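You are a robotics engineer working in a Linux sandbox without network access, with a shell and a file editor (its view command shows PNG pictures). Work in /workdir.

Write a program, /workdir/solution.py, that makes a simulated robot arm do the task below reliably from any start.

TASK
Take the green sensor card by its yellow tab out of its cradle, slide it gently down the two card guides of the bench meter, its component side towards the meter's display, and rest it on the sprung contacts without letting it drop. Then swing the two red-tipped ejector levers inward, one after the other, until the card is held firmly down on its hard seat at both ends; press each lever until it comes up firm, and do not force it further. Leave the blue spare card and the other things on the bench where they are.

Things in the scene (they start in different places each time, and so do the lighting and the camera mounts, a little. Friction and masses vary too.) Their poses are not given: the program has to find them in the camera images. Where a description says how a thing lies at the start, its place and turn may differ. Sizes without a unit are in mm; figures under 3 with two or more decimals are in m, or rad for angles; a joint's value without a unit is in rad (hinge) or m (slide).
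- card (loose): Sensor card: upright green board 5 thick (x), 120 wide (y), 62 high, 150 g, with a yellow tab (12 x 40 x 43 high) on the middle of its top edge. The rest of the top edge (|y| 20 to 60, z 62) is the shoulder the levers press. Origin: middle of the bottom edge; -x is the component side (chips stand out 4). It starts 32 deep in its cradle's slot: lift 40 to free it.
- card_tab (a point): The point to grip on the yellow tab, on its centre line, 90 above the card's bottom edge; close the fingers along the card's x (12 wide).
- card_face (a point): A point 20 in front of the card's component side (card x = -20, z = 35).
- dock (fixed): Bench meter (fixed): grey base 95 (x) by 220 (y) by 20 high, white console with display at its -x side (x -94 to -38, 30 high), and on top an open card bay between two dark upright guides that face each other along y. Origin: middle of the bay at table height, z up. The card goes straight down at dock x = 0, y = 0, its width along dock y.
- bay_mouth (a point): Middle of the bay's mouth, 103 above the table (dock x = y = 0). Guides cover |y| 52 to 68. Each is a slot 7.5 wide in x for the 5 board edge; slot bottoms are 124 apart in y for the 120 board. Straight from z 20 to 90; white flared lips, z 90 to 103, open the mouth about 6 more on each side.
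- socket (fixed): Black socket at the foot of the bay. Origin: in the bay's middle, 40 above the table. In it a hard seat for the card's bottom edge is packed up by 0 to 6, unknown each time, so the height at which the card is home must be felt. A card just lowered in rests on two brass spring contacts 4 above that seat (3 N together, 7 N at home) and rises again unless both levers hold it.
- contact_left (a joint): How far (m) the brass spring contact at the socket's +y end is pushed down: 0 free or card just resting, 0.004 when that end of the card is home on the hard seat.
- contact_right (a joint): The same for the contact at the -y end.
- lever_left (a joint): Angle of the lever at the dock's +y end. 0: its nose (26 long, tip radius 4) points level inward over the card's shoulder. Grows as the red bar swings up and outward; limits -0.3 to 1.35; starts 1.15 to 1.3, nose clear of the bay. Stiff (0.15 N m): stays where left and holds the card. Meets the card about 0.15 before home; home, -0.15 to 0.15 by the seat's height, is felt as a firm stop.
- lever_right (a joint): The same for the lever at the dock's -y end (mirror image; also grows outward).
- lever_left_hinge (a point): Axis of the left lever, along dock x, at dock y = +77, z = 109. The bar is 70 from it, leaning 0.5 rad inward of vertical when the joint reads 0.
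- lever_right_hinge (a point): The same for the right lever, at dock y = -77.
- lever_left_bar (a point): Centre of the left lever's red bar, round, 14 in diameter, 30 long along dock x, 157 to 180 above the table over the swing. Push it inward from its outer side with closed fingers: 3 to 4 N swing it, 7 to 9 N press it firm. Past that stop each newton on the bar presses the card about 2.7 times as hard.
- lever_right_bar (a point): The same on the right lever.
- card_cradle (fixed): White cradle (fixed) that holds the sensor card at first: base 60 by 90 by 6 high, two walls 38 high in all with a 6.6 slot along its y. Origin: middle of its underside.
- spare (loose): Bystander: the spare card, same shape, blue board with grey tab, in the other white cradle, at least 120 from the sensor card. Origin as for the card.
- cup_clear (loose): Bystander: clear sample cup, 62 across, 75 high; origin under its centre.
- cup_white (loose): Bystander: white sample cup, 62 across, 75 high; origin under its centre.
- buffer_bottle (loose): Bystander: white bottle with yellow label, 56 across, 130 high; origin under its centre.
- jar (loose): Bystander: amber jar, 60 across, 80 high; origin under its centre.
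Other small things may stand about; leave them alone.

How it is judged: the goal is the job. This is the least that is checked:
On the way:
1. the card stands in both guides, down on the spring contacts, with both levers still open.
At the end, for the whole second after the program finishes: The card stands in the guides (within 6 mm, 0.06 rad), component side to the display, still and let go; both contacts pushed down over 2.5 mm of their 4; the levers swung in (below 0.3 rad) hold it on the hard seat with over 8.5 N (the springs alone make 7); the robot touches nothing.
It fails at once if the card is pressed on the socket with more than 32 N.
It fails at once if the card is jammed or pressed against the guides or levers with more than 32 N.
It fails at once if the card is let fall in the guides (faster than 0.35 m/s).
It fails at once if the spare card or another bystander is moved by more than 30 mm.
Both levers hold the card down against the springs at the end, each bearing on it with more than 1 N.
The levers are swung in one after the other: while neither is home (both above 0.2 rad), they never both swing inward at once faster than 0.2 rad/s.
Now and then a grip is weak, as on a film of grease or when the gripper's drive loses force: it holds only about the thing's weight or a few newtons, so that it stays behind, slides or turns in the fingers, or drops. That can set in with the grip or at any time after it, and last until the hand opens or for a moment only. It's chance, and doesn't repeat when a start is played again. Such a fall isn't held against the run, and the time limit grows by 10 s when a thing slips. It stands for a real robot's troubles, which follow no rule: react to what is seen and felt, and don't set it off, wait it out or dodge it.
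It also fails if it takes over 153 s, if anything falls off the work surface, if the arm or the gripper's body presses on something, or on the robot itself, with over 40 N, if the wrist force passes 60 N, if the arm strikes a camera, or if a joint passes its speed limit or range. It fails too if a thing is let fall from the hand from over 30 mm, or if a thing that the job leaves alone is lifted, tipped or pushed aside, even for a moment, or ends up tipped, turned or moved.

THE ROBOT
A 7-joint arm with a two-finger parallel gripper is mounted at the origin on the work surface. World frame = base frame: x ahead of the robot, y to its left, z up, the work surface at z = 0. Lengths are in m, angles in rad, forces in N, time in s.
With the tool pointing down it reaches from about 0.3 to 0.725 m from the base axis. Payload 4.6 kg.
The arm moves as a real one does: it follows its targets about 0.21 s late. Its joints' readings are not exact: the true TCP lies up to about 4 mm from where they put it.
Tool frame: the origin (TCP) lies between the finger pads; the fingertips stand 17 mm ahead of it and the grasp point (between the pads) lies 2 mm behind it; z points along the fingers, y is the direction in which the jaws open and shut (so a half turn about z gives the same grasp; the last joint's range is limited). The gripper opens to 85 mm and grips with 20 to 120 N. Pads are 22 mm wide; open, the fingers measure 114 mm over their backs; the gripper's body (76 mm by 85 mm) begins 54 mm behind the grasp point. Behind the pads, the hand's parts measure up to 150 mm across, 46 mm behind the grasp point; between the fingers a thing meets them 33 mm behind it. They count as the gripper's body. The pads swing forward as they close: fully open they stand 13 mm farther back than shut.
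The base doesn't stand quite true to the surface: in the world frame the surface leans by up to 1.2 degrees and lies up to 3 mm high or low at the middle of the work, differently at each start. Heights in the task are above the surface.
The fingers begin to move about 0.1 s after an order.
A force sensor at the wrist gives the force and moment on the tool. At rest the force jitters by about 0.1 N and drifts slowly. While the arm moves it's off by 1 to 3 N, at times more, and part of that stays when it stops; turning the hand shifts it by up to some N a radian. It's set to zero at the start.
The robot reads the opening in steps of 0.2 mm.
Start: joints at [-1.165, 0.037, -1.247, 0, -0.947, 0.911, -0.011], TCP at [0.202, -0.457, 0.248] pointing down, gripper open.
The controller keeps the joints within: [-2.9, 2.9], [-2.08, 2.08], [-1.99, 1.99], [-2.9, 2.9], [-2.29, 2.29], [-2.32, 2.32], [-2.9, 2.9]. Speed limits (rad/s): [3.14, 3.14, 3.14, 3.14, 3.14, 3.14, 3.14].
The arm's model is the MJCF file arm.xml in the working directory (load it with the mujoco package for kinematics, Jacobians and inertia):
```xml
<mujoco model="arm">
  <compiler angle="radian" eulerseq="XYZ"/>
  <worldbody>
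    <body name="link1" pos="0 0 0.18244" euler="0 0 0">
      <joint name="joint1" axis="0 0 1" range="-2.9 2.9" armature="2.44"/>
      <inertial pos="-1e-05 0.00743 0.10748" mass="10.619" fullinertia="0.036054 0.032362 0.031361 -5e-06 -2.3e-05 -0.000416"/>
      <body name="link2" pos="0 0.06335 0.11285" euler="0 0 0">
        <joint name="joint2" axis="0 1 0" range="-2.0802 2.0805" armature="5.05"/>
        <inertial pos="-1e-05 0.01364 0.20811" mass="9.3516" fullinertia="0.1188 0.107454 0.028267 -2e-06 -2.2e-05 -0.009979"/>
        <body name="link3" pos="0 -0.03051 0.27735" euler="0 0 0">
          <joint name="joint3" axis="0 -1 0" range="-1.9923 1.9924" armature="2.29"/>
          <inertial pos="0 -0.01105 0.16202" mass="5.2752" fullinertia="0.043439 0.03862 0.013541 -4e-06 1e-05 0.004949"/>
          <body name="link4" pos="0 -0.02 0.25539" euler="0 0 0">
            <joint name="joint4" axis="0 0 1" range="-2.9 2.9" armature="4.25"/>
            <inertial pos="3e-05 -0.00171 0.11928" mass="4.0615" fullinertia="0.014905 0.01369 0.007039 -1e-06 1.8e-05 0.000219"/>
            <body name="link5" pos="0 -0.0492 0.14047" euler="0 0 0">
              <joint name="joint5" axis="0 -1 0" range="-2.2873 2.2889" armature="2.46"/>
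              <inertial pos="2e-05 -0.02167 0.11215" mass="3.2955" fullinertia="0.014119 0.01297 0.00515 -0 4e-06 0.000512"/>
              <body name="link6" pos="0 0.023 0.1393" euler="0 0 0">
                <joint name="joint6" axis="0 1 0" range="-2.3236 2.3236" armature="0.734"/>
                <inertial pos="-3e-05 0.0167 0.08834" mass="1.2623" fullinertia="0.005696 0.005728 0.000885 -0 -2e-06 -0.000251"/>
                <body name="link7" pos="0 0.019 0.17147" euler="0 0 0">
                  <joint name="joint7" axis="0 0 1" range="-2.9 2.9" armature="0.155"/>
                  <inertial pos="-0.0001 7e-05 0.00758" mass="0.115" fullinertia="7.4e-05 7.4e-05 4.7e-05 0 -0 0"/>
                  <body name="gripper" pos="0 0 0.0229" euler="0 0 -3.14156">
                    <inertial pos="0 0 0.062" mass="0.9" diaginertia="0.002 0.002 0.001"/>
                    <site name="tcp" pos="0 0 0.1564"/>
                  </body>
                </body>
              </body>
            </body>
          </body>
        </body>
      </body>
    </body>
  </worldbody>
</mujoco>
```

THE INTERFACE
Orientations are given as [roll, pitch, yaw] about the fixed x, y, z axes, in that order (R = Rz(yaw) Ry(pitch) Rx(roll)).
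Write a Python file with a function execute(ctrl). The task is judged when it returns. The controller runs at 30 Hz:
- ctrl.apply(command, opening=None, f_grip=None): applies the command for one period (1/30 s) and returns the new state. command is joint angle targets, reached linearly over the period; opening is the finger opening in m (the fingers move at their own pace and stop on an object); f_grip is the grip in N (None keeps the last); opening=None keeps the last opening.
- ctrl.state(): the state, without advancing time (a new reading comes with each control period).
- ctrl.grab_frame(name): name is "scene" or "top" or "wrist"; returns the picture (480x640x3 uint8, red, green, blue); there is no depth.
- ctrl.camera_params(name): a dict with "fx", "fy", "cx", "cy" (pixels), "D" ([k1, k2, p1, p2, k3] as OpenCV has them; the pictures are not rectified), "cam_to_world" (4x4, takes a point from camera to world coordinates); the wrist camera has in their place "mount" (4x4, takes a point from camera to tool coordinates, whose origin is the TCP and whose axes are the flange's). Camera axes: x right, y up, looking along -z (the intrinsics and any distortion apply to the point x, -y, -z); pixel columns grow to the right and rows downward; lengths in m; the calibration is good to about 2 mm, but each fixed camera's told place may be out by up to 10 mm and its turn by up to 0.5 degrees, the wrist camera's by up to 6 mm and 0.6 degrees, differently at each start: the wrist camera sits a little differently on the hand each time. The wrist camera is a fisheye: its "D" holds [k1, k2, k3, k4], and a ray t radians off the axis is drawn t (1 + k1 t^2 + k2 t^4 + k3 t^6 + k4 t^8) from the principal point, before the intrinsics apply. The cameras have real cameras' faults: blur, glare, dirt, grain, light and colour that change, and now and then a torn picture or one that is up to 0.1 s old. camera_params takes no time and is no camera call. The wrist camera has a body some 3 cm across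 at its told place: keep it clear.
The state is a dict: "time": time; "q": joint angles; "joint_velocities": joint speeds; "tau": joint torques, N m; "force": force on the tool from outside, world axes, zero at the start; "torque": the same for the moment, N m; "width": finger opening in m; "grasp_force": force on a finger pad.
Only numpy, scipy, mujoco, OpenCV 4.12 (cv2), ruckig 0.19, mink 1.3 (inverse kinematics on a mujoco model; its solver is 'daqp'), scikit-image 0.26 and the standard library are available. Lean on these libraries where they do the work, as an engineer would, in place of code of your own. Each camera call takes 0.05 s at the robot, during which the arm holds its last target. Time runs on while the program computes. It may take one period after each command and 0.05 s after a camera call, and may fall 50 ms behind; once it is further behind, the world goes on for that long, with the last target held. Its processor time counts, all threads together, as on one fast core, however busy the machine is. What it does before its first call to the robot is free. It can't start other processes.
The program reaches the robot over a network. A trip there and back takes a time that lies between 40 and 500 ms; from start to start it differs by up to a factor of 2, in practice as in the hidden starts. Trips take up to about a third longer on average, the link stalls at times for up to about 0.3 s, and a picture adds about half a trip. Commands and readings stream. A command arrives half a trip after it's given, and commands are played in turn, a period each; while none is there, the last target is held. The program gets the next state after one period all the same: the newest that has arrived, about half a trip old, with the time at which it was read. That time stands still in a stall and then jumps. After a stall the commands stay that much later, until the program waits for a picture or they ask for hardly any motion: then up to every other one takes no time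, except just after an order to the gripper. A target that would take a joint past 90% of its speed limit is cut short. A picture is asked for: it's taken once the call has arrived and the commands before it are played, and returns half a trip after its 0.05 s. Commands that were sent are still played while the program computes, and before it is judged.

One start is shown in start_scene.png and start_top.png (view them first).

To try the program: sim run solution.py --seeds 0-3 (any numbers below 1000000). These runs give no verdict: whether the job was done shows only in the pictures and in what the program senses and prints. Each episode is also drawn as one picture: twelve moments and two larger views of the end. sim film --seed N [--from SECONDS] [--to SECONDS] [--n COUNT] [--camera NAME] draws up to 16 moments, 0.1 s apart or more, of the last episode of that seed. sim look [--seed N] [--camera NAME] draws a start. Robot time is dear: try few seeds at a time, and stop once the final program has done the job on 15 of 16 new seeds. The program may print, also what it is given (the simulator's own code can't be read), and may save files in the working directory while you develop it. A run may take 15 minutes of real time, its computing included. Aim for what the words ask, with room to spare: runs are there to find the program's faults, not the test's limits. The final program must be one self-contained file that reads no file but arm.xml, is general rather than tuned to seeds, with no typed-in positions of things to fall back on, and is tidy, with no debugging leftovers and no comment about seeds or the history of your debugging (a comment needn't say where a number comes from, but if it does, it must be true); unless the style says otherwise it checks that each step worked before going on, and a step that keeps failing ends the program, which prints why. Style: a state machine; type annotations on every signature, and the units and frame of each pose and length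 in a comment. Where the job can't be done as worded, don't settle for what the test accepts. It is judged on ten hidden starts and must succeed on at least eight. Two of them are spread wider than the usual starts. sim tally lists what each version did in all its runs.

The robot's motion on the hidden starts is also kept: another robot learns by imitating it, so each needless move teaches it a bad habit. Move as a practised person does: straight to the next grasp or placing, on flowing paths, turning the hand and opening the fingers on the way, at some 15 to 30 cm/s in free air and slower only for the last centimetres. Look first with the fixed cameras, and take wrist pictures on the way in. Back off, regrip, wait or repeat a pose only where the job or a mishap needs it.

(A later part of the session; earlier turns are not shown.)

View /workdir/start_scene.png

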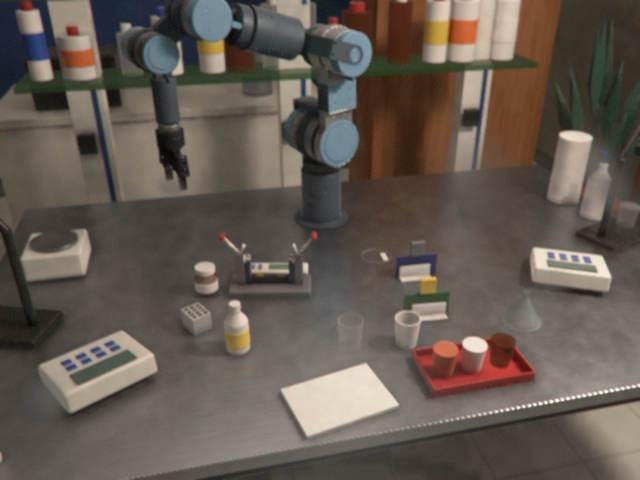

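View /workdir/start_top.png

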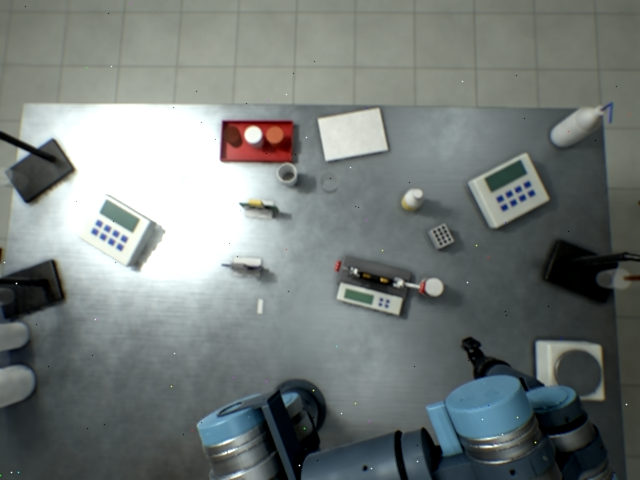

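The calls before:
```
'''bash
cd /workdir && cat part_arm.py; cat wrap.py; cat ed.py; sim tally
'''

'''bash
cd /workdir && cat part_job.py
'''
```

```text

# ---------------------------------------------------------------------------------- the arm

FAST, BRISK, CAREFUL = 0.28, 0.15, 0.06  # m/s
TURN_SPEED = 1.2  # rad/s


@dataclass(frozen=True)
class Leg:
    """A straight piece of a path."""
    tool: Array  # the tool pose at its end, world frame
    speed: float  # m/s
    opening: float | None = None  # m, ordered as the leg begins


def hand_angles(tool: Array) -> Array:
    """Roll, pitch and yaw (rad, world frame) of a tool pose, counted so that joint 7 never wraps."""
    roll, pitch, yaw = Rotation.from_matrix(tool[:3, :3]).as_euler("xyz")
    bearing = np.arctan2(tool[1, 3], tool[0, 3])
    return np.array([roll % (2 * np.pi), pitch, bearing + wrap(yaw - bearing)])


def overreach(tool: Array) -> float:
    """How far (m) a tool pose (world frame) asks the arm to stretch beyond what it does with ease."""
    shoulder, wrist = np.array([0, 0, 0.295]), carry(tool, (0, 0, -0.351))  # m, world frame
    return max(float(np.linalg.norm(wrist - shoulder)) - 0.765, 0.0)


def drawn_in(tool: Array) -> Array:
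    """A tool pose (world frame) moved towards the base axis as far as reaching it needs."""
    outward = tool[:3, 3] * (1, 1, 0) / np.hypot(*tool[:2, 3])
    return pose(-1.15 * overreach(tool) * outward) @ tool


def row_of(tool: Array) -> Array:
    """A tool pose as position (m) and hand angles (rad), world frame."""
    return np.r_[tool[:3, 3], hand_angles(tool)]


def tool_of(row: Array) -> Array:
    """The tool pose (world frame) that `row_of` turned into this row."""
    return pose(row[:3], Rotation.from_euler("xyz", row[3:]).as_rotvec())


def flowing_path(start: Array, legs: Sequence[Leg], blend: float) -> tuple[Array, dict[int, float]]:
    """Rows (see `row_of`), one a period, along the legs with corners rounded over `blend` s.

    Also the openings (m) to order, by the index of the row.
    """
    knots = np.array([row_of(tool) for tool in (start, *(leg.tool for leg in legs))])
    spans = np.diff(knots, axis=0)
    durations = np.maximum(np.linalg.norm(spans[:, :3], axis=1) / [leg.speed for leg in legs],
                           np.linalg.norm(spans[:, 3:], axis=1) / TURN_SPEED)
    times = np.r_[0, np.cumsum(durations + 1e-6)]
    margin = round(blend / PERIOD / 2)
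    window = np.hanning(2 * margin + 3)[1:-1]
    ticks = PERIOD * np.arange(1 - margin, np.ceil(times[-1] / PERIOD) + margin + 1)
    rows = np.stack([np.interp(ticks, times, column) for column in knots.T], -1)
    orders = {int(np.searchsorted(ticks, time)): leg.opening
              for time, leg in zip(times, legs) if leg.opening is not None}
    return convolve1d(rows, window / window.sum(), axis=0, mode="nearest"), orders


class Arm:
    """Streams tool poses to the robot and keeps its latest readings."""

    JOINT_STEP = 2.0 * PERIOD  # rad a period, the most that is ever asked of a joint
    GRIP = 20.0  # N

    def __init__(self, ctrl: Any) -> None:
        model = mujoco.MjModel.from_xml_path("arm.xml")
        self.ctrl = ctrl
        self.planned, self.measured = mink.Configuration(model), mink.Configuration(model)
        self.reach = mink.FrameTask("tcp", "site", position_cost=1.0, orientation_cost=0.5, lm_damping=1e-3)
        self.posture = mink.PostureTask(model, cost=3e-3 * np.array([0, 0, 1, 3, 1, 1, 0]))
        self.limits = [mink.ConfigurationLimit(model)]
        self.forces: list[Array] = []  # N, world frame, every reading so far
        self.time = -1.0  # s, of the newest reading
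        self.take(ctrl.state())
        self.planned.update(self.measured.q)
        self.posture.set_target(self.measured.q)
        self.target = self.tool  # the pose last commanded, world frame

    def take(self, state: dict[str, Any]) -> None:
        """Keep a reading."""
        if state["time"] > self.time:
            self.forces.append(np.asarray(state["force"]))
        self.time, self.opening = state["time"], state["width"]
        self.measured.update(np.asarray(state["q"]))
        self.tool = self.measured.get_transform_frame_to_world("tcp", "site").as_matrix()  # world frame

    @property
    def force(self) -> Array:
        """Smoothed force on the tool (N, world frame)."""
        return np.mean(self.forces[-3:], axis=0)

    @property
    def lead(self) -> Array:
        """The travel (m, world frame) that is commanded but whose effect hasn't been felt yet."""
        return self.target[:3, 3] - self.tool[:3, 3]

    def step(self, tool: Array, opening: float | None = None) -> None:
        """Command a tool pose (world frame) and an opening (m): one period, more if a joint needs it."""
        before = self.planned.q.copy()
        self.reach.set_target(mink.SE3.from_matrix(tool))
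        for _ in range(2):
            change = mink.solve_ik(self.planned, [self.reach, self.posture], 1.0, "daqp", 1e-6, limits=self.limits)
            self.planned.integrate_inplace(change, 1.0)
        missed = np.linalg.norm(self.reach.compute_error(self.planned)[:3])
        periods = int(np.abs(self.planned.q - before).max() / self.JOINT_STEP) + 1
        if missed > 0.003 or periods > 6:
            raise Failure(f"the arm can't reach {tool[:3, 3].round(3)}")
        self.target = tool
        for joints in np.linspace(before, self.planned.q, periods + 1)[1:]:
            self.take(self.ctrl.apply(joints, opening, None if opening is None else self.GRIP))

    def move(self, legs: Sequence[Leg], blend: float, unless: Callable[[], bool], halt: bool) -> bool:
        """Flow along the legs; brake and return False if `unless` comes true on the way.

        Without `halt` it returns at speed, just short of the end, for the caller to carry on.
        """
        rows, orders = flowing_path(self.target, legs, blend)
        for index, row in enumerate(rows if halt else rows[:-round(blend / PERIOD)]):
            self.step(tool_of(row), orders.get(index))
            if unless():
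                pace = row - rows[max(index - 1, 0)]
                periods = int(np.linalg.norm(pace[:3]) / PERIOD / 0.04)  # brakes at 1.2 m/s^2
                for share in np.cumsum(np.linspace(1, 0, periods + 2)[1:-1]):
                    self.step(tool_of(row + share * pace))
                return False
        return True

    def hold(self, seconds: float, until: Callable[[], bool] = lambda: False) -> bool:
        """Stay put until `until` comes true (True) or the time is over (False)."""
        for _ in range(round(seconds / PERIOD)):
            self.step(self.target)
            if until():
                return True
        return False

    def look(self, camera: str) -> View:
        """Take a picture; for the wrist camera the arm first catches up with its target."""
        if camera == "wrist":
            self.hold(0.3)
        image = self.ctrl.grab_frame(camera)
        self.take(self.ctrl.state())
        return View(image, self.ctrl.camera_params(camera), self.tool if camera == "wrist" else np.eye(4))


import pickle as _p, glob as _g, os as _o, sys as _s
_execute = execute
class _Rec:
    def __init__(s, c):
        s.c = c; s.n = int(open('data/batch').read()) * 100000 + int(abs(c.camera_params('scene')['cam_to_world'][0][3]) * 1e8) % 100000; s.f = open(f'data/run_{s.n}.pkl', 'wb'); print('log', s.n)
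        s.w(('params', {n: c.camera_params(n) for n in ('scene', 'top', 'wrist')}))
    def w(s, x): _p.dump(x, s.f); s.f.flush()
    def state(s): return s.c.state()
    def camera_params(s, n): return s.c.camera_params(n)
    def apply(s, q, opening=None, f_grip=None):
        st = s.c.apply(q, opening, f_grip); s.w(('step', q, opening, st)); return st
    def grab_frame(s, n):
        im = s.c.grab_frame(n); s.w(('pic', n, im, s.c.state())); return im
_fit_init = OutlineFit.__init__
def execute(ctrl):
    np.set_printoptions(precision=3, suppress=True, linewidth=200)
    r = _Rec(ctrl)
    def init(self, *a, **k):
        _fit_init(self, *a, **k); print('   fit', {n: round(v, 2) for n, v in self.support.items() if v}, self.errors.round(1)); r.w(('fit', dict(self.poses), dict(self.support), self.errors, {n: (b.parent, b.guess, b.spread) for n, b in self.bodies.items()}))
    OutlineFit.__init__ = init
    _execute(r)
import re
class F:
    def __init__(s,fn): s.fn=fn; s.s=open(fn).read()
    def __enter__(s): return s
    def __exit__(s,*a): 
        if a[0] is None: open(s.fn,'w').write(s.s)
    def sub(s,a,b):
        assert a in s.s,a; s.s=s.s.replace(a,b)
    def meth(s,name,new):
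        a=s.s.index(f'    def {name}('); m=re.search(r'\n    def |\n\ndef ',s.s[a+5:]); s.s=s.s[:a]+new.rstrip('\n')+'\n'+s.s[a+5+m.start():]
version 1, probe0.py: 1 runs, on seeds 1; peak wrist force 0 N, highest fall 0 mm, largest shift of a thing to be left alone 0 mm
version 2, probe1.py: 1 runs, on seeds 1; peak wrist force 78 N, highest fall 0 mm, largest shift of a thing to be left alone 0 mm
version 3, probe1.py: 1 runs, on seeds 1; peak wrist force 1 N, highest fall 0 mm, largest shift of a thing to be left alone 0 mm
version 4, dev.py: 1 runs, on seeds 0; peak wrist force 28 N, highest fall 0 mm, largest shift of a thing to be left alone 0 mm
version 5, dev.py: 4 runs, on seeds 2-5; peak wrist force 34 N, highest fall 0 mm, largest shift of a thing to be left alone 0 mm
version 6, dev_sides.py: 4 runs, on seeds 5-8; peak wrist force 1 N, highest fall 0 mm, largest shift of a thing to be left alone 0 mm
version 7, dev.py: 4 runs, on seeds 9-12; peak wrist force 16 N, highest fall 0 mm, largest shift of a thing to be left alone 0 mm
version 8, dev.py: 4 runs, on seeds 9,13-14,18; peak wrist force 10 N, highest fall 0 mm, largest shift of a thing to be left alone 0 mm
The program as it stands hasn't run.
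```

```text

# ---------------------------------------------------------------------------------- the job

class State(Enum):
    SURVEY = auto()  # find meter and card with the fixed cameras
    SIGHT_CARD = auto()  # measure the card with the wrist camera, on the way to it
    GRASP = auto()
    CARRY = auto()
    SIGHT_BAY = auto()  # measure the bay and the held card in one wrist picture
    LOWER = auto()
    RELEASE = auto()
    SWING_LEVER = auto()
    INSPECT = auto()
    FIND_CARD = auto()  # the card has left the hand
    DONE = auto()


def lifted(frame: Array, height: float) -> Array:
    """A pose (world frame) raised by a height (m)."""
    return pose((0, 0, height)) @ frame


def hand_down(facing: int) -> Array:
    """Tool pose in the card or dock frame: fingers down, jaws along x, camera towards -y if facing is 1."""
    return pose(turn=(0, 0, -facing * np.pi / 2)) @ pose(turn=(np.pi, 0, 0))


def home_angle(rest: float) -> float:
    """Lever angle (rad) at which a card is home whose bottom edge met the contacts at dock z = rest (m)."""
    seat = np.clip(rest - 0.004, 0.040, 0.046)
    return float(np.arcsin((seat + 0.062 + NOSE_RADIUS - HINGE_Z) / NOSE_ARM))


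def stands_in_bay(fit: OutlineFit) -> bool:
    """Whether a fit shows the card upright at the foot of the bay."""
    card = fit.refined("card").guess  # dock frame
    tab = fit.tint_of(TAB)
    placed = np.abs(card[:3, 3] - (0, 0, CONTACT_Z - 0.002)) < (0.004, 0.006, 0.012)
    return bool(fit.support["card"] > 0.5 and tab > 15 and placed.all() and np.abs(turn_of(card)).max() < 0.06)


def swung_in(fit: OutlineFit, side: int) -> bool:
    """Whether a fit shows a lever's bar over the card; side is +1 for the left lever, -1 for the right."""
    name = "left" if side > 0 else "right"
    bar = carry(fit.refined(name).guess, BARS[name].centre)  # m, dock frame
    return bool(fit.support[name] > 0.25 and fit.tint_of(BARS[name]) > 15 and abs(bar[1]) < bar_centre(1, 0.25)[1])


class Job:
    """The state machine: one method a state, each returning the state to go on with."""

    VISITS = 5  # a state that comes up more often than this ends the program
    READY_OPENING = 0.040  # m
    LOOKOUT_Z = 0.205  # m, world z of the TCP for the picture of the card: fingertips above the bars
    CHIPS = 0.42  # chip contrast that a plain face doesn't reach
    SIGHT_HEIGHT = 0.180  # m, dock z of the card's bottom edge for the picture of the bay
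    REST_RANGE = (0.039, 0.055)  # m, dock z at which the card may seem to meet the contacts
    FIRM = 7.8  # N on a bar
    SWING = (2.8, 3.8)  # N on a bar while it pushes the card down against the springs
    STOP_STIFFNESS = 3300.0  # N/m at a bar whose lever is home
    ARM_GIVE = 0.0003  # m by which the TCP stays behind its target while pressing
    YIELD = 0.0002  # m/s for each N that the guides push the card sideways

    def __init__(self, ctrl: Any) -> None:
        self.arm = Arm(ctrl)
        self.dock = np.eye(4)  # world frame
        self.card = np.eye(4)  # world frame, where it was last seen standing
        self.held = np.eye(4)  # the card's pose, tool frame
        self.eye: Body | None = None  # the wrist camera on the hand, as calibrated so far
        self.facing = 1  # see hand_down
        self.rest = CONTACT_Z  # m, dock z of the card's bottom edge on the contacts
        self.levers: list[int] = []  # sides still to be swung in
        self.firm: set[int] = set()  # sides that have come up firm
        self.feel_from = 0.0  # rad, the lever angle from which the stop is felt for
        self.exit: list[Leg] = []  # the way clear of the last step, with which the next move begins
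        self.slipped = False  # whether the card has moved in the fingers
        self.visits: Counter[State] = Counter()
        self.trouble = ""  # the last thing that went wrong

    def run(self) -> None:
        """Go from state to state until the job is done."""
        steps: dict[State, Callable[[], State]] = {
            State.SURVEY: self.survey, State.SIGHT_CARD: self.sight_card, State.GRASP: self.grasp,
            State.CARRY: self.carry, State.SIGHT_BAY: self.sight_bay, State.LOWER: self.lower,
            State.RELEASE: self.release, State.SWING_LEVER: self.swing_lever, State.INSPECT: self.inspect,
            State.FIND_CARD: self.find_card,
        }
        state = State.SURVEY
        while state is not State.DONE:
            self.visits[state] += 1
            if self.visits[state] > self.VISITS:
                raise Failure(f"{state.name} keeps failing: {self.trouble}")
            print(f"{self.arm.time:5.1f} s  {state.name}")
            state = steps[state]()

    def mishap(self, trouble: str, state: State) -> State:
        """Report what went wrong and name the state that deals with it."""
        self.trouble = trouble
        print(f"         {trouble}")
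        return state

    def go(self, legs: Sequence[Leg], blend: float = 0.6, unless: Callable[[], bool] = lambda: False,
           halt: bool = True) -> bool:
        """Leave the last place by its exit and flow on along the legs (see `Arm.move`)."""
        legs, self.exit = [*self.exit, *legs], []
        return not legs or self.arm.move(legs, blend, unless, halt)

    def camera(self, view: View) -> Body:
        """The wrist camera on the hand, as far as it is known."""
        return self.eye or Body("tool", view.mount, spread_of(0.003, 0.003, 0.002, 0.0035, 0.003, 0.0035))

    def new_angle(self, state: State) -> float:
        """Sideways step (m) that gives a repeated picture a different view past glare and dirt."""
        return (0.0, 0.02, -0.02)[(self.visits[state] - 1) % 3]

    def card_gone(self) -> bool:
        """Whether the fingers have closed on nothing."""
        return self.arm.opening < TAB_THICKNESS - 0.004

    def tab_grip(self) -> Array:
        """The tool pose, card frame, that puts the grasp point on the tab's grip point."""
        return pose((0, 0, GRIP_HEIGHT - 0.002)) @ hand_down(self.facing)

    def in_bay(self, height: float) -> Array:
        """Tool pose (world frame) that centres the held card in the bay, its bottom edge at dock z = height (m)."""
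        return self.dock @ pose((0, 0, height)) @ np.linalg.inv(self.held)

    def card_height(self, tool: Array) -> float:
        """Dock z (m) of the held card's bottom edge at a tool pose (world frame)."""
        return float(np.linalg.solve(self.dock, tool @ self.held)[2, 3])

    def choose_facing(self) -> None:
        """Of the two ways to hold the tab, take the nearer that keeps joint 7 in range at card and dock."""
        def cost(facing: int) -> float:
            tools = [frame @ hand_down(facing) for frame in (self.card, self.dock)]
            twists = [hand_angles(tool)[2] - np.arctan2(tool[1, 3], tool[0, 3]) for tool in tools]
            turning = abs(hand_angles(tools[0])[2] - hand_angles(self.arm.target)[2])
            return turning + 100 * max(np.abs(twists).max() - 2.65, 0)
        self.facing = min((1, -1), key=cost)

    def survey(self) -> State:
        """Find the meter and the card roughly."""
        views = [self.arm.look(name) for name in ("scene", "top")]
        self.dock, dock_score = search_bench(views, DOCK_SPOTS, DOCK_YAWS)
        self.card, card_score = search_bench(views, CARD_SPOTS, CARD_YAWS)
        if min(dock_score, card_score) < 0.5:
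            return self.mishap("the fixed cameras don't show both meter and card", State.SURVEY)
        return State.SIGHT_CARD

    def measure_card(self, side: int) -> float | None:
        """Measure the standing card from above its -x or +x side; that face's chip contrast, if it worked."""
        arm = self.arm
        beside = self.card @ pose((side * (0.075 + self.new_angle(State.SIGHT_CARD)), 0, 0)) @ self.tab_grip()
        lookout = drawn_in(lifted(beside, self.LOOKOUT_Z - beside[2, 3]))
        self.go([Leg(lookout, FAST, self.READY_OPENING)], blend=0.8)
        view = arm.look("wrist")
        guess = search_near(view, CARD_SPOTS, self.card, 0.5)
        bodies = {"eye": self.camera(view), "palm": Body("tool", np.eye(4), spread_of(0, 0, 0, 0, 0, 0)),
                  "card": Body("world", lifted(guess, 0.006), spread_of(0.01, 0.01, 0.006, 0.01, 0.01, 0.05))}
        fit = OutlineFit(view, bodies, CARD_PARTS + CRADLE_PARTS + hand_parts(arm.opening) + hand_marks(arm.opening))
        if fit.support["card"] < 0.6 or fit.tint_of(TAB) < 10 or fit.support["tool"] < 0.5:
            elsewhere, score = search_bench([view], CARD_SPOTS, CARD_YAWS)
            if score > 0.8:
                self.card = elsewhere
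            return None
        self.eye, self.card = fit.refined("eye"), fit.poses["card"]
        return chip_contrast(view, fit.poses["eye"], self.card)

    def sight_card(self) -> State:
        """Measure the card on the way to it, and tell its component side."""
        self.choose_facing()
        side = -1 if self.card[:2, 0] @ self.card[:2, 3] > 0 else 1  # the one towards the robot
        near = self.measure_card(side)
        far = 0.0 if near is None or near > self.CHIPS else self.measure_card(-side)
        if near is None or far is None:
            return self.mishap("the wrist picture doesn't show the card standing", State.SIGHT_CARD)
        if (near > far) != (side < 0):
            self.card = self.card @ pose(turn=(0, 0, np.pi))
        self.choose_facing()
        return State.GRASP

    def grasp(self) -> State:
        """Come down on the tab and close the fingers."""
        arm = self.arm
        above, near, grip = (self.card @ pose((0, 0, height)) @ self.tab_grip() for height in (0.055, 0.015, 0))
        self.go([Leg(above, BRISK), Leg(near, 0.1), Leg(grip, CAREFUL)], blend=0.5)
        arm.step(grip, 0.0)
        closed = arm.hold(2.5, lambda: arm.opening < TAB_THICKNESS + 0.002)
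        arm.hold(0.1)
        if not closed or self.card_gone():
            arm.step(grip, self.READY_OPENING)
            self.exit = [Leg(lifted(grip, 0.07), BRISK)]
            return self.mishap("the fingers didn't close on the tab", State.SIGHT_CARD)
        self.held, self.slipped = np.linalg.inv(self.tab_grip()), False
        return State.CARRY

    def carry(self) -> State:
        """Draw the card out of its slot and take it over the lever bars to above the bay."""
        start, end = self.arm.target, drawn_in(self.in_bay(self.SIGHT_HEIGHT))
        free = self.card @ pose((0, 0, 0.04)) @ self.tab_grip()
        legs = [Leg(free, 0.12), Leg(drawn_in(lifted(start, 0.19)), FAST),
                Leg(drawn_in(lifted(end, 0.02)), FAST), Leg(end, BRISK)]
        if not self.go(legs, unless=self.card_gone):
            return self.mishap("the card has slipped out of the fingers", State.FIND_CARD)
        return State.SIGHT_BAY

    def held_card(self, view: View) -> Body:
        """The card in the hand, with a wide spread if a picture shows that it has slid or turned."""
        seen = search_grip(view, self.camera(view).guess, self.held)
        change = np.linalg.solve(self.held, seen)
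        print("grip", change[:3, 3] * 1e3, turn_of(change))
        if abs(change[2, 3]) < 0.0065 and abs(turn_of(change)[0]) < 0.045:
            return Body("tool", self.held, spread_of(0.0002, 0.001, 0.003, 0.005, 0.001, 0.002))
        self.slipped = True
        print("         the card has moved in the fingers")
        return Body("tool", seen, spread_of(0.0002, 0.002, 0.003, 0.02, 0.001, 0.002))

    def sight_bay(self) -> State:
        """Measure the bay, and how the card hangs in the hand."""
        arm = self.arm
        if self.exit or self.visits[State.SIGHT_BAY] > 1:
            aside = self.dock[:3, 0] * self.new_angle(State.SIGHT_BAY)
            self.go([Leg(drawn_in(pose(aside) @ self.in_bay(self.SIGHT_HEIGHT)), BRISK)])
        view = arm.look("wrist")
        dock = Body("world", search_near(view, DOCK_SPOTS, self.dock, 0.25),
                    spread_of(0.01, 0.01, 0.006, 0.01, 0.01, 0.05))
        fit = OutlineFit(view, {"eye": self.camera(view), "card": self.held_card(view), **dock_bodies(dock, LEVER_OPEN)},
                         EDGE_ON_CARD_PARTS + DOCK_PARTS + hand_parts(arm.opening))
        if self.card_gone() or fit.tint_of(TAB) < 8:
            return self.mishap("the card is no longer in the fingers", State.FIND_CARD)
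        if fit.support["dock"] < 0.7 or fit.support["card"] < 0.35:
            elsewhere, score = search_bench([view], DOCK_SPOTS, DOCK_YAWS)
            if score > 0.5:
                self.dock = elsewhere
            return self.mishap("the wrist picture doesn't show the bay and card clearly", State.SIGHT_BAY)
        self.dock, self.held = fit.poses["dock"], fit.refined("card").guess
        return State.LOWER

    def lower(self) -> State:
        """Slide the card down the guides, yielding sideways, until the contacts bear it."""
        arm, first = self.arm, len(self.arm.forces) - 1
        lowest, highest = self.REST_RANGE

        def load() -> Array:
            """Force on the card (N, dock frame) beyond what was usual on the way down."""
            return (arm.force - np.median(arm.forces[first:], axis=0)) @ self.dock[:3, :3]

        def borne() -> bool:
            """Whether more holds the card up than rubbing on the guides explains."""
            return load()[2] > 2.2 + 0.5 * np.hypot(*load()[:2])

        def wrong() -> bool:
            """Whether the card is lost or caught."""
            return self.card_gone() or load()[2] > 7 or np.linalg.norm(load()) > 12

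        legs = [Leg(self.in_bay(z), speed) for z, speed in ((0.150, 0.1), (0.108, 0.04), (0.090, 0.02), (0.080, 0.01))]
        entered = self.go(legs, 0.4, wrong, halt=False)
        height = self.card_height(arm.target)  # m, dock z
        while entered and height > lowest - 0.004 and not (borne() or wrong()):
            # Travel not yet felt must fit into the springs' 4 mm, or little more where they aren't expected.
            felt = self.card_height(arm.tool)
            allowed = np.clip(felt - (highest - 0.006), 0.0034, 0.0065)
            height -= np.clip(0.4 * (allowed - (felt - height)), 0, 1.6 * allowed * PERIOD)
            sideways = (load() - np.clip(load(), -0.8, 0.8)) * (1, 1, 0)
            self.dock = self.dock @ pose(self.YIELD * PERIOD * sideways)
            arm.step(self.in_bay(height))
        if self.card_gone():
            return self.mishap("the card has slipped out of the fingers", State.FIND_CARD)

        touched, supported = arm.tool, borne()
        print("rest", self.card_height(touched), height, load())
        self.go([Leg(lifted(arm.target, self.card_height(touched) - height), 0.02)], blend=0.2)
        if supported and highest < self.card_height(touched) < highest + 0.035:
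            self.held = self.held_card(arm.look("wrist")).guess  # it may have slid down in the fingers
        self.rest = self.card_height(touched)
        if not (supported and lowest < self.rest < highest):
            self.exit = [Leg(lifted(arm.target, max(0.145 - self.rest, 0)), CAREFUL)]
            return self.mishap("the card didn't come to rest at the height of the contacts", State.SIGHT_BAY)
        return State.RELEASE

    def release(self) -> State:
        """Let go of the card."""
        arm = self.arm
        arm.step(arm.target, 0.030)
        if not arm.hold(2.0, lambda: arm.opening > TAB_THICKNESS + 0.003):
            return self.mishap("the fingers don't open", State.RELEASE)
        self.exit = [Leg(lifted(arm.target, 0.08), BRISK)]
        self.levers = [-self.facing, self.facing]
        self.feel_from = home_angle(np.inf if self.slipped else self.rest) + 0.12
        return State.SWING_LEVER

    def pusher(self, side: int, angle: float, sway: float, gap: float = 0.0) -> Array:
        """Tool pose (world frame) with the shut fingers `gap` m outside a bar at a lever angle (rad).

        The hand leans with the lever: outward at first, so that the pads don't jam on the bar, and inward
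        at the end, to keep the fingertips off the stem. The fingers rise along the bar, at first faster
        than it rolls, so that friction helps the swing. `sway` (rad) tips the hand along the bar.
        """
        lean = np.interp(angle, (0.35, 1.3), (0.38, -0.15))
        overlap = np.interp(angle, (-0.2, 0.35, 0.8, 1.3), (0.0065, 0.0095, 0.012, 0.019))
        bar = self.dock @ pose(bar_centre(side, angle), (side * lean, 0, 0)) @ pose(turn=(0, sway, 0))
        fingers = pose((0, side * (BAR_RADIUS + PAD_HALF_WIDTH + gap), FINGERTIP_Z - overlap))
        return bar @ fingers @ hand_down(self.facing)

    def effort(self, side: int, angle: float) -> float:
        """The fingers' inward moment on a lever at an angle (rad), as a force (N) square to its bar's arm."""
        touch = bar_centre(side, angle) - (0, side * HINGE_Y, HINGE_Z)  # m from the hinge, dock axes
        touch += BAR_RADIUS * np.array([0, side * np.cos(0.38), np.sin(0.38)])
        return float(side * np.cross(touch, -self.arm.force @ self.dock[:3, :3])[0] / BAR_ARM)

    def swing_lever(self) -> State:
        """Swing the next lever in and press it until it comes up firm."""
        arm, side, angle = self.arm, self.levers.pop(0), self.feel_from
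        # The hand sways only as far as it must for the arm to reach both ends of the swing.
        sway = min(sorted(np.linspace(-0.5, 0.5, 21), key=abs),
                   key=lambda sway: sum(overreach(lifted(self.pusher(side, end, sway, 0.012), 0.06)) for end in (1.3, 0)))
        outside = self.pusher(side, 1.3, sway, 0.012)
        approach = [Leg(lifted(outside, 0.06), FAST, 0.0), Leg(outside, 0.12)]
        swing = [Leg(self.pusher(side, passing, sway), 0.025 if passing < angle + 0.1 else CAREFUL)
                 for passing in np.linspace(1.3, angle, 24)]
        self.go(approach + swing, blend=0.45)

        efforts: list[float] = []  # N
        missing = self.FIRM  # N
        while missing > 0.7 and angle > -0.3:
            lead = arm.lead @ self.dock[:3, :3] @ (0, -side * np.cos(angle - BAR_LEAN), np.sin(angle - BAR_LEAN))
            if efforts or lead < 0.006:
                efforts.append(self.effort(side, angle))
                # A steady force outside the range that swings a lever is the sensor's drift.
                steady = np.median(efforts)
                drift = np.clip(steady - np.clip(steady, *self.SWING), -1.5, 1.5)
                missing = self.FIRM - (efforts[-1] - drift)
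            # Travel not yet felt is kept to what would make up the missing force if the stop began now.
            allowed = min(missing, self.FIRM - self.SWING[0]) / self.STOP_STIFFNESS + self.ARM_GIVE
            angle -= np.clip(allowed - lead, 0.0003 * PERIOD, 0.003 * PERIOD) / BAR_ARM
            arm.step(self.pusher(side, angle, sway))
        arm.hold(0.1)
        print("lever", side, "from", self.feel_from, "angle", angle, steady, efforts[-1], sway)
        clear = self.pusher(side, angle, sway, 0.006)
        self.exit = [Leg(clear, 0.03), Leg(lifted(clear, 0.04), BRISK)]
        if missing > 0.7:
            return self.mishap("the lever met no firm stop", State.INSPECT)
        self.feel_from = angle + 0.1
        self.firm.add(side)
        return State.SWING_LEVER if self.levers else State.INSPECT

    def look_into_bay(self, lever_angle: float) -> OutlineFit:
        """Draw back above the bay and fit the card in it and the levers, expected near an angle (rad)."""
        self.go([Leg(drawn_in(self.dock @ pose((0, 0.06 * self.facing, 0.25)) @ hand_down(self.facing)), BRISK)])
        view = self.arm.look("wrist")
        dock = Body("world", self.dock, spread_of(0.002, 0.002, 0.002, 0.005, 0.005, 0.005))
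        card = Body("dock", pose((0, 0, CONTACT_Z - 0.002)), spread_of(0.001, 0.002, 0.004, 0.015, 0.015, 0.01))
        return OutlineFit(view, {"eye": self.camera(view), **dock_bodies(dock, lever_angle), "card": card},
                          EDGE_ON_CARD_PARTS + DOCK_PARTS + hand_parts(self.arm.opening))

    def inspect(self) -> State:
        """See that the card stands in the bay under both levers."""
        fit = self.look_into_bay(0.0)
        print("angles", -0.06 * fit.errors[13:15], fit.refined("card").guess[:3, 3] * 1e3)
        if not stands_in_bay(fit):
            return self.mishap("the card isn't seen standing in the bay", State.INSPECT)
        self.levers = [side for side in (-self.facing, self.facing) if side not in self.firm or not swung_in(fit, side)]
        if self.levers:
            self.feel_from = home_angle(np.inf) + 0.1
            return self.mishap("a lever isn't home", State.SWING_LEVER)
        return State.DONE

    def find_card(self) -> State:
        """After a slip, go on from where the card has come down: the bay or its cradle."""
        arm = self.arm
        here = arm.tool[:2, 3]  # m, world frame
        self.exit = [Leg(lifted(arm.target, max(self.LOOKOUT_Z + 0.01 - arm.target[2, 3], 0)), BRISK, self.READY_OPENING)]
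        at_bay = np.linalg.norm(here - self.dock[:2, 3]) < np.linalg.norm(here - self.card[:2, 3])
        if not (at_bay and stands_in_bay(self.look_into_bay(LEVER_OPEN))):
            return State.SIGHT_CARD
        self.levers, self.feel_from = [-self.facing, self.facing], home_angle(np.inf) + 0.1
        return State.SWING_LEVER


def execute(ctrl: Any) -> None:
    """Do the job, or print why it can't be done."""
    try:
        Job(ctrl).run()
    except Failure as failure:
        print(f"Stopped: {failure}")
    else:
        print("The card is on its seat under both levers.")
```

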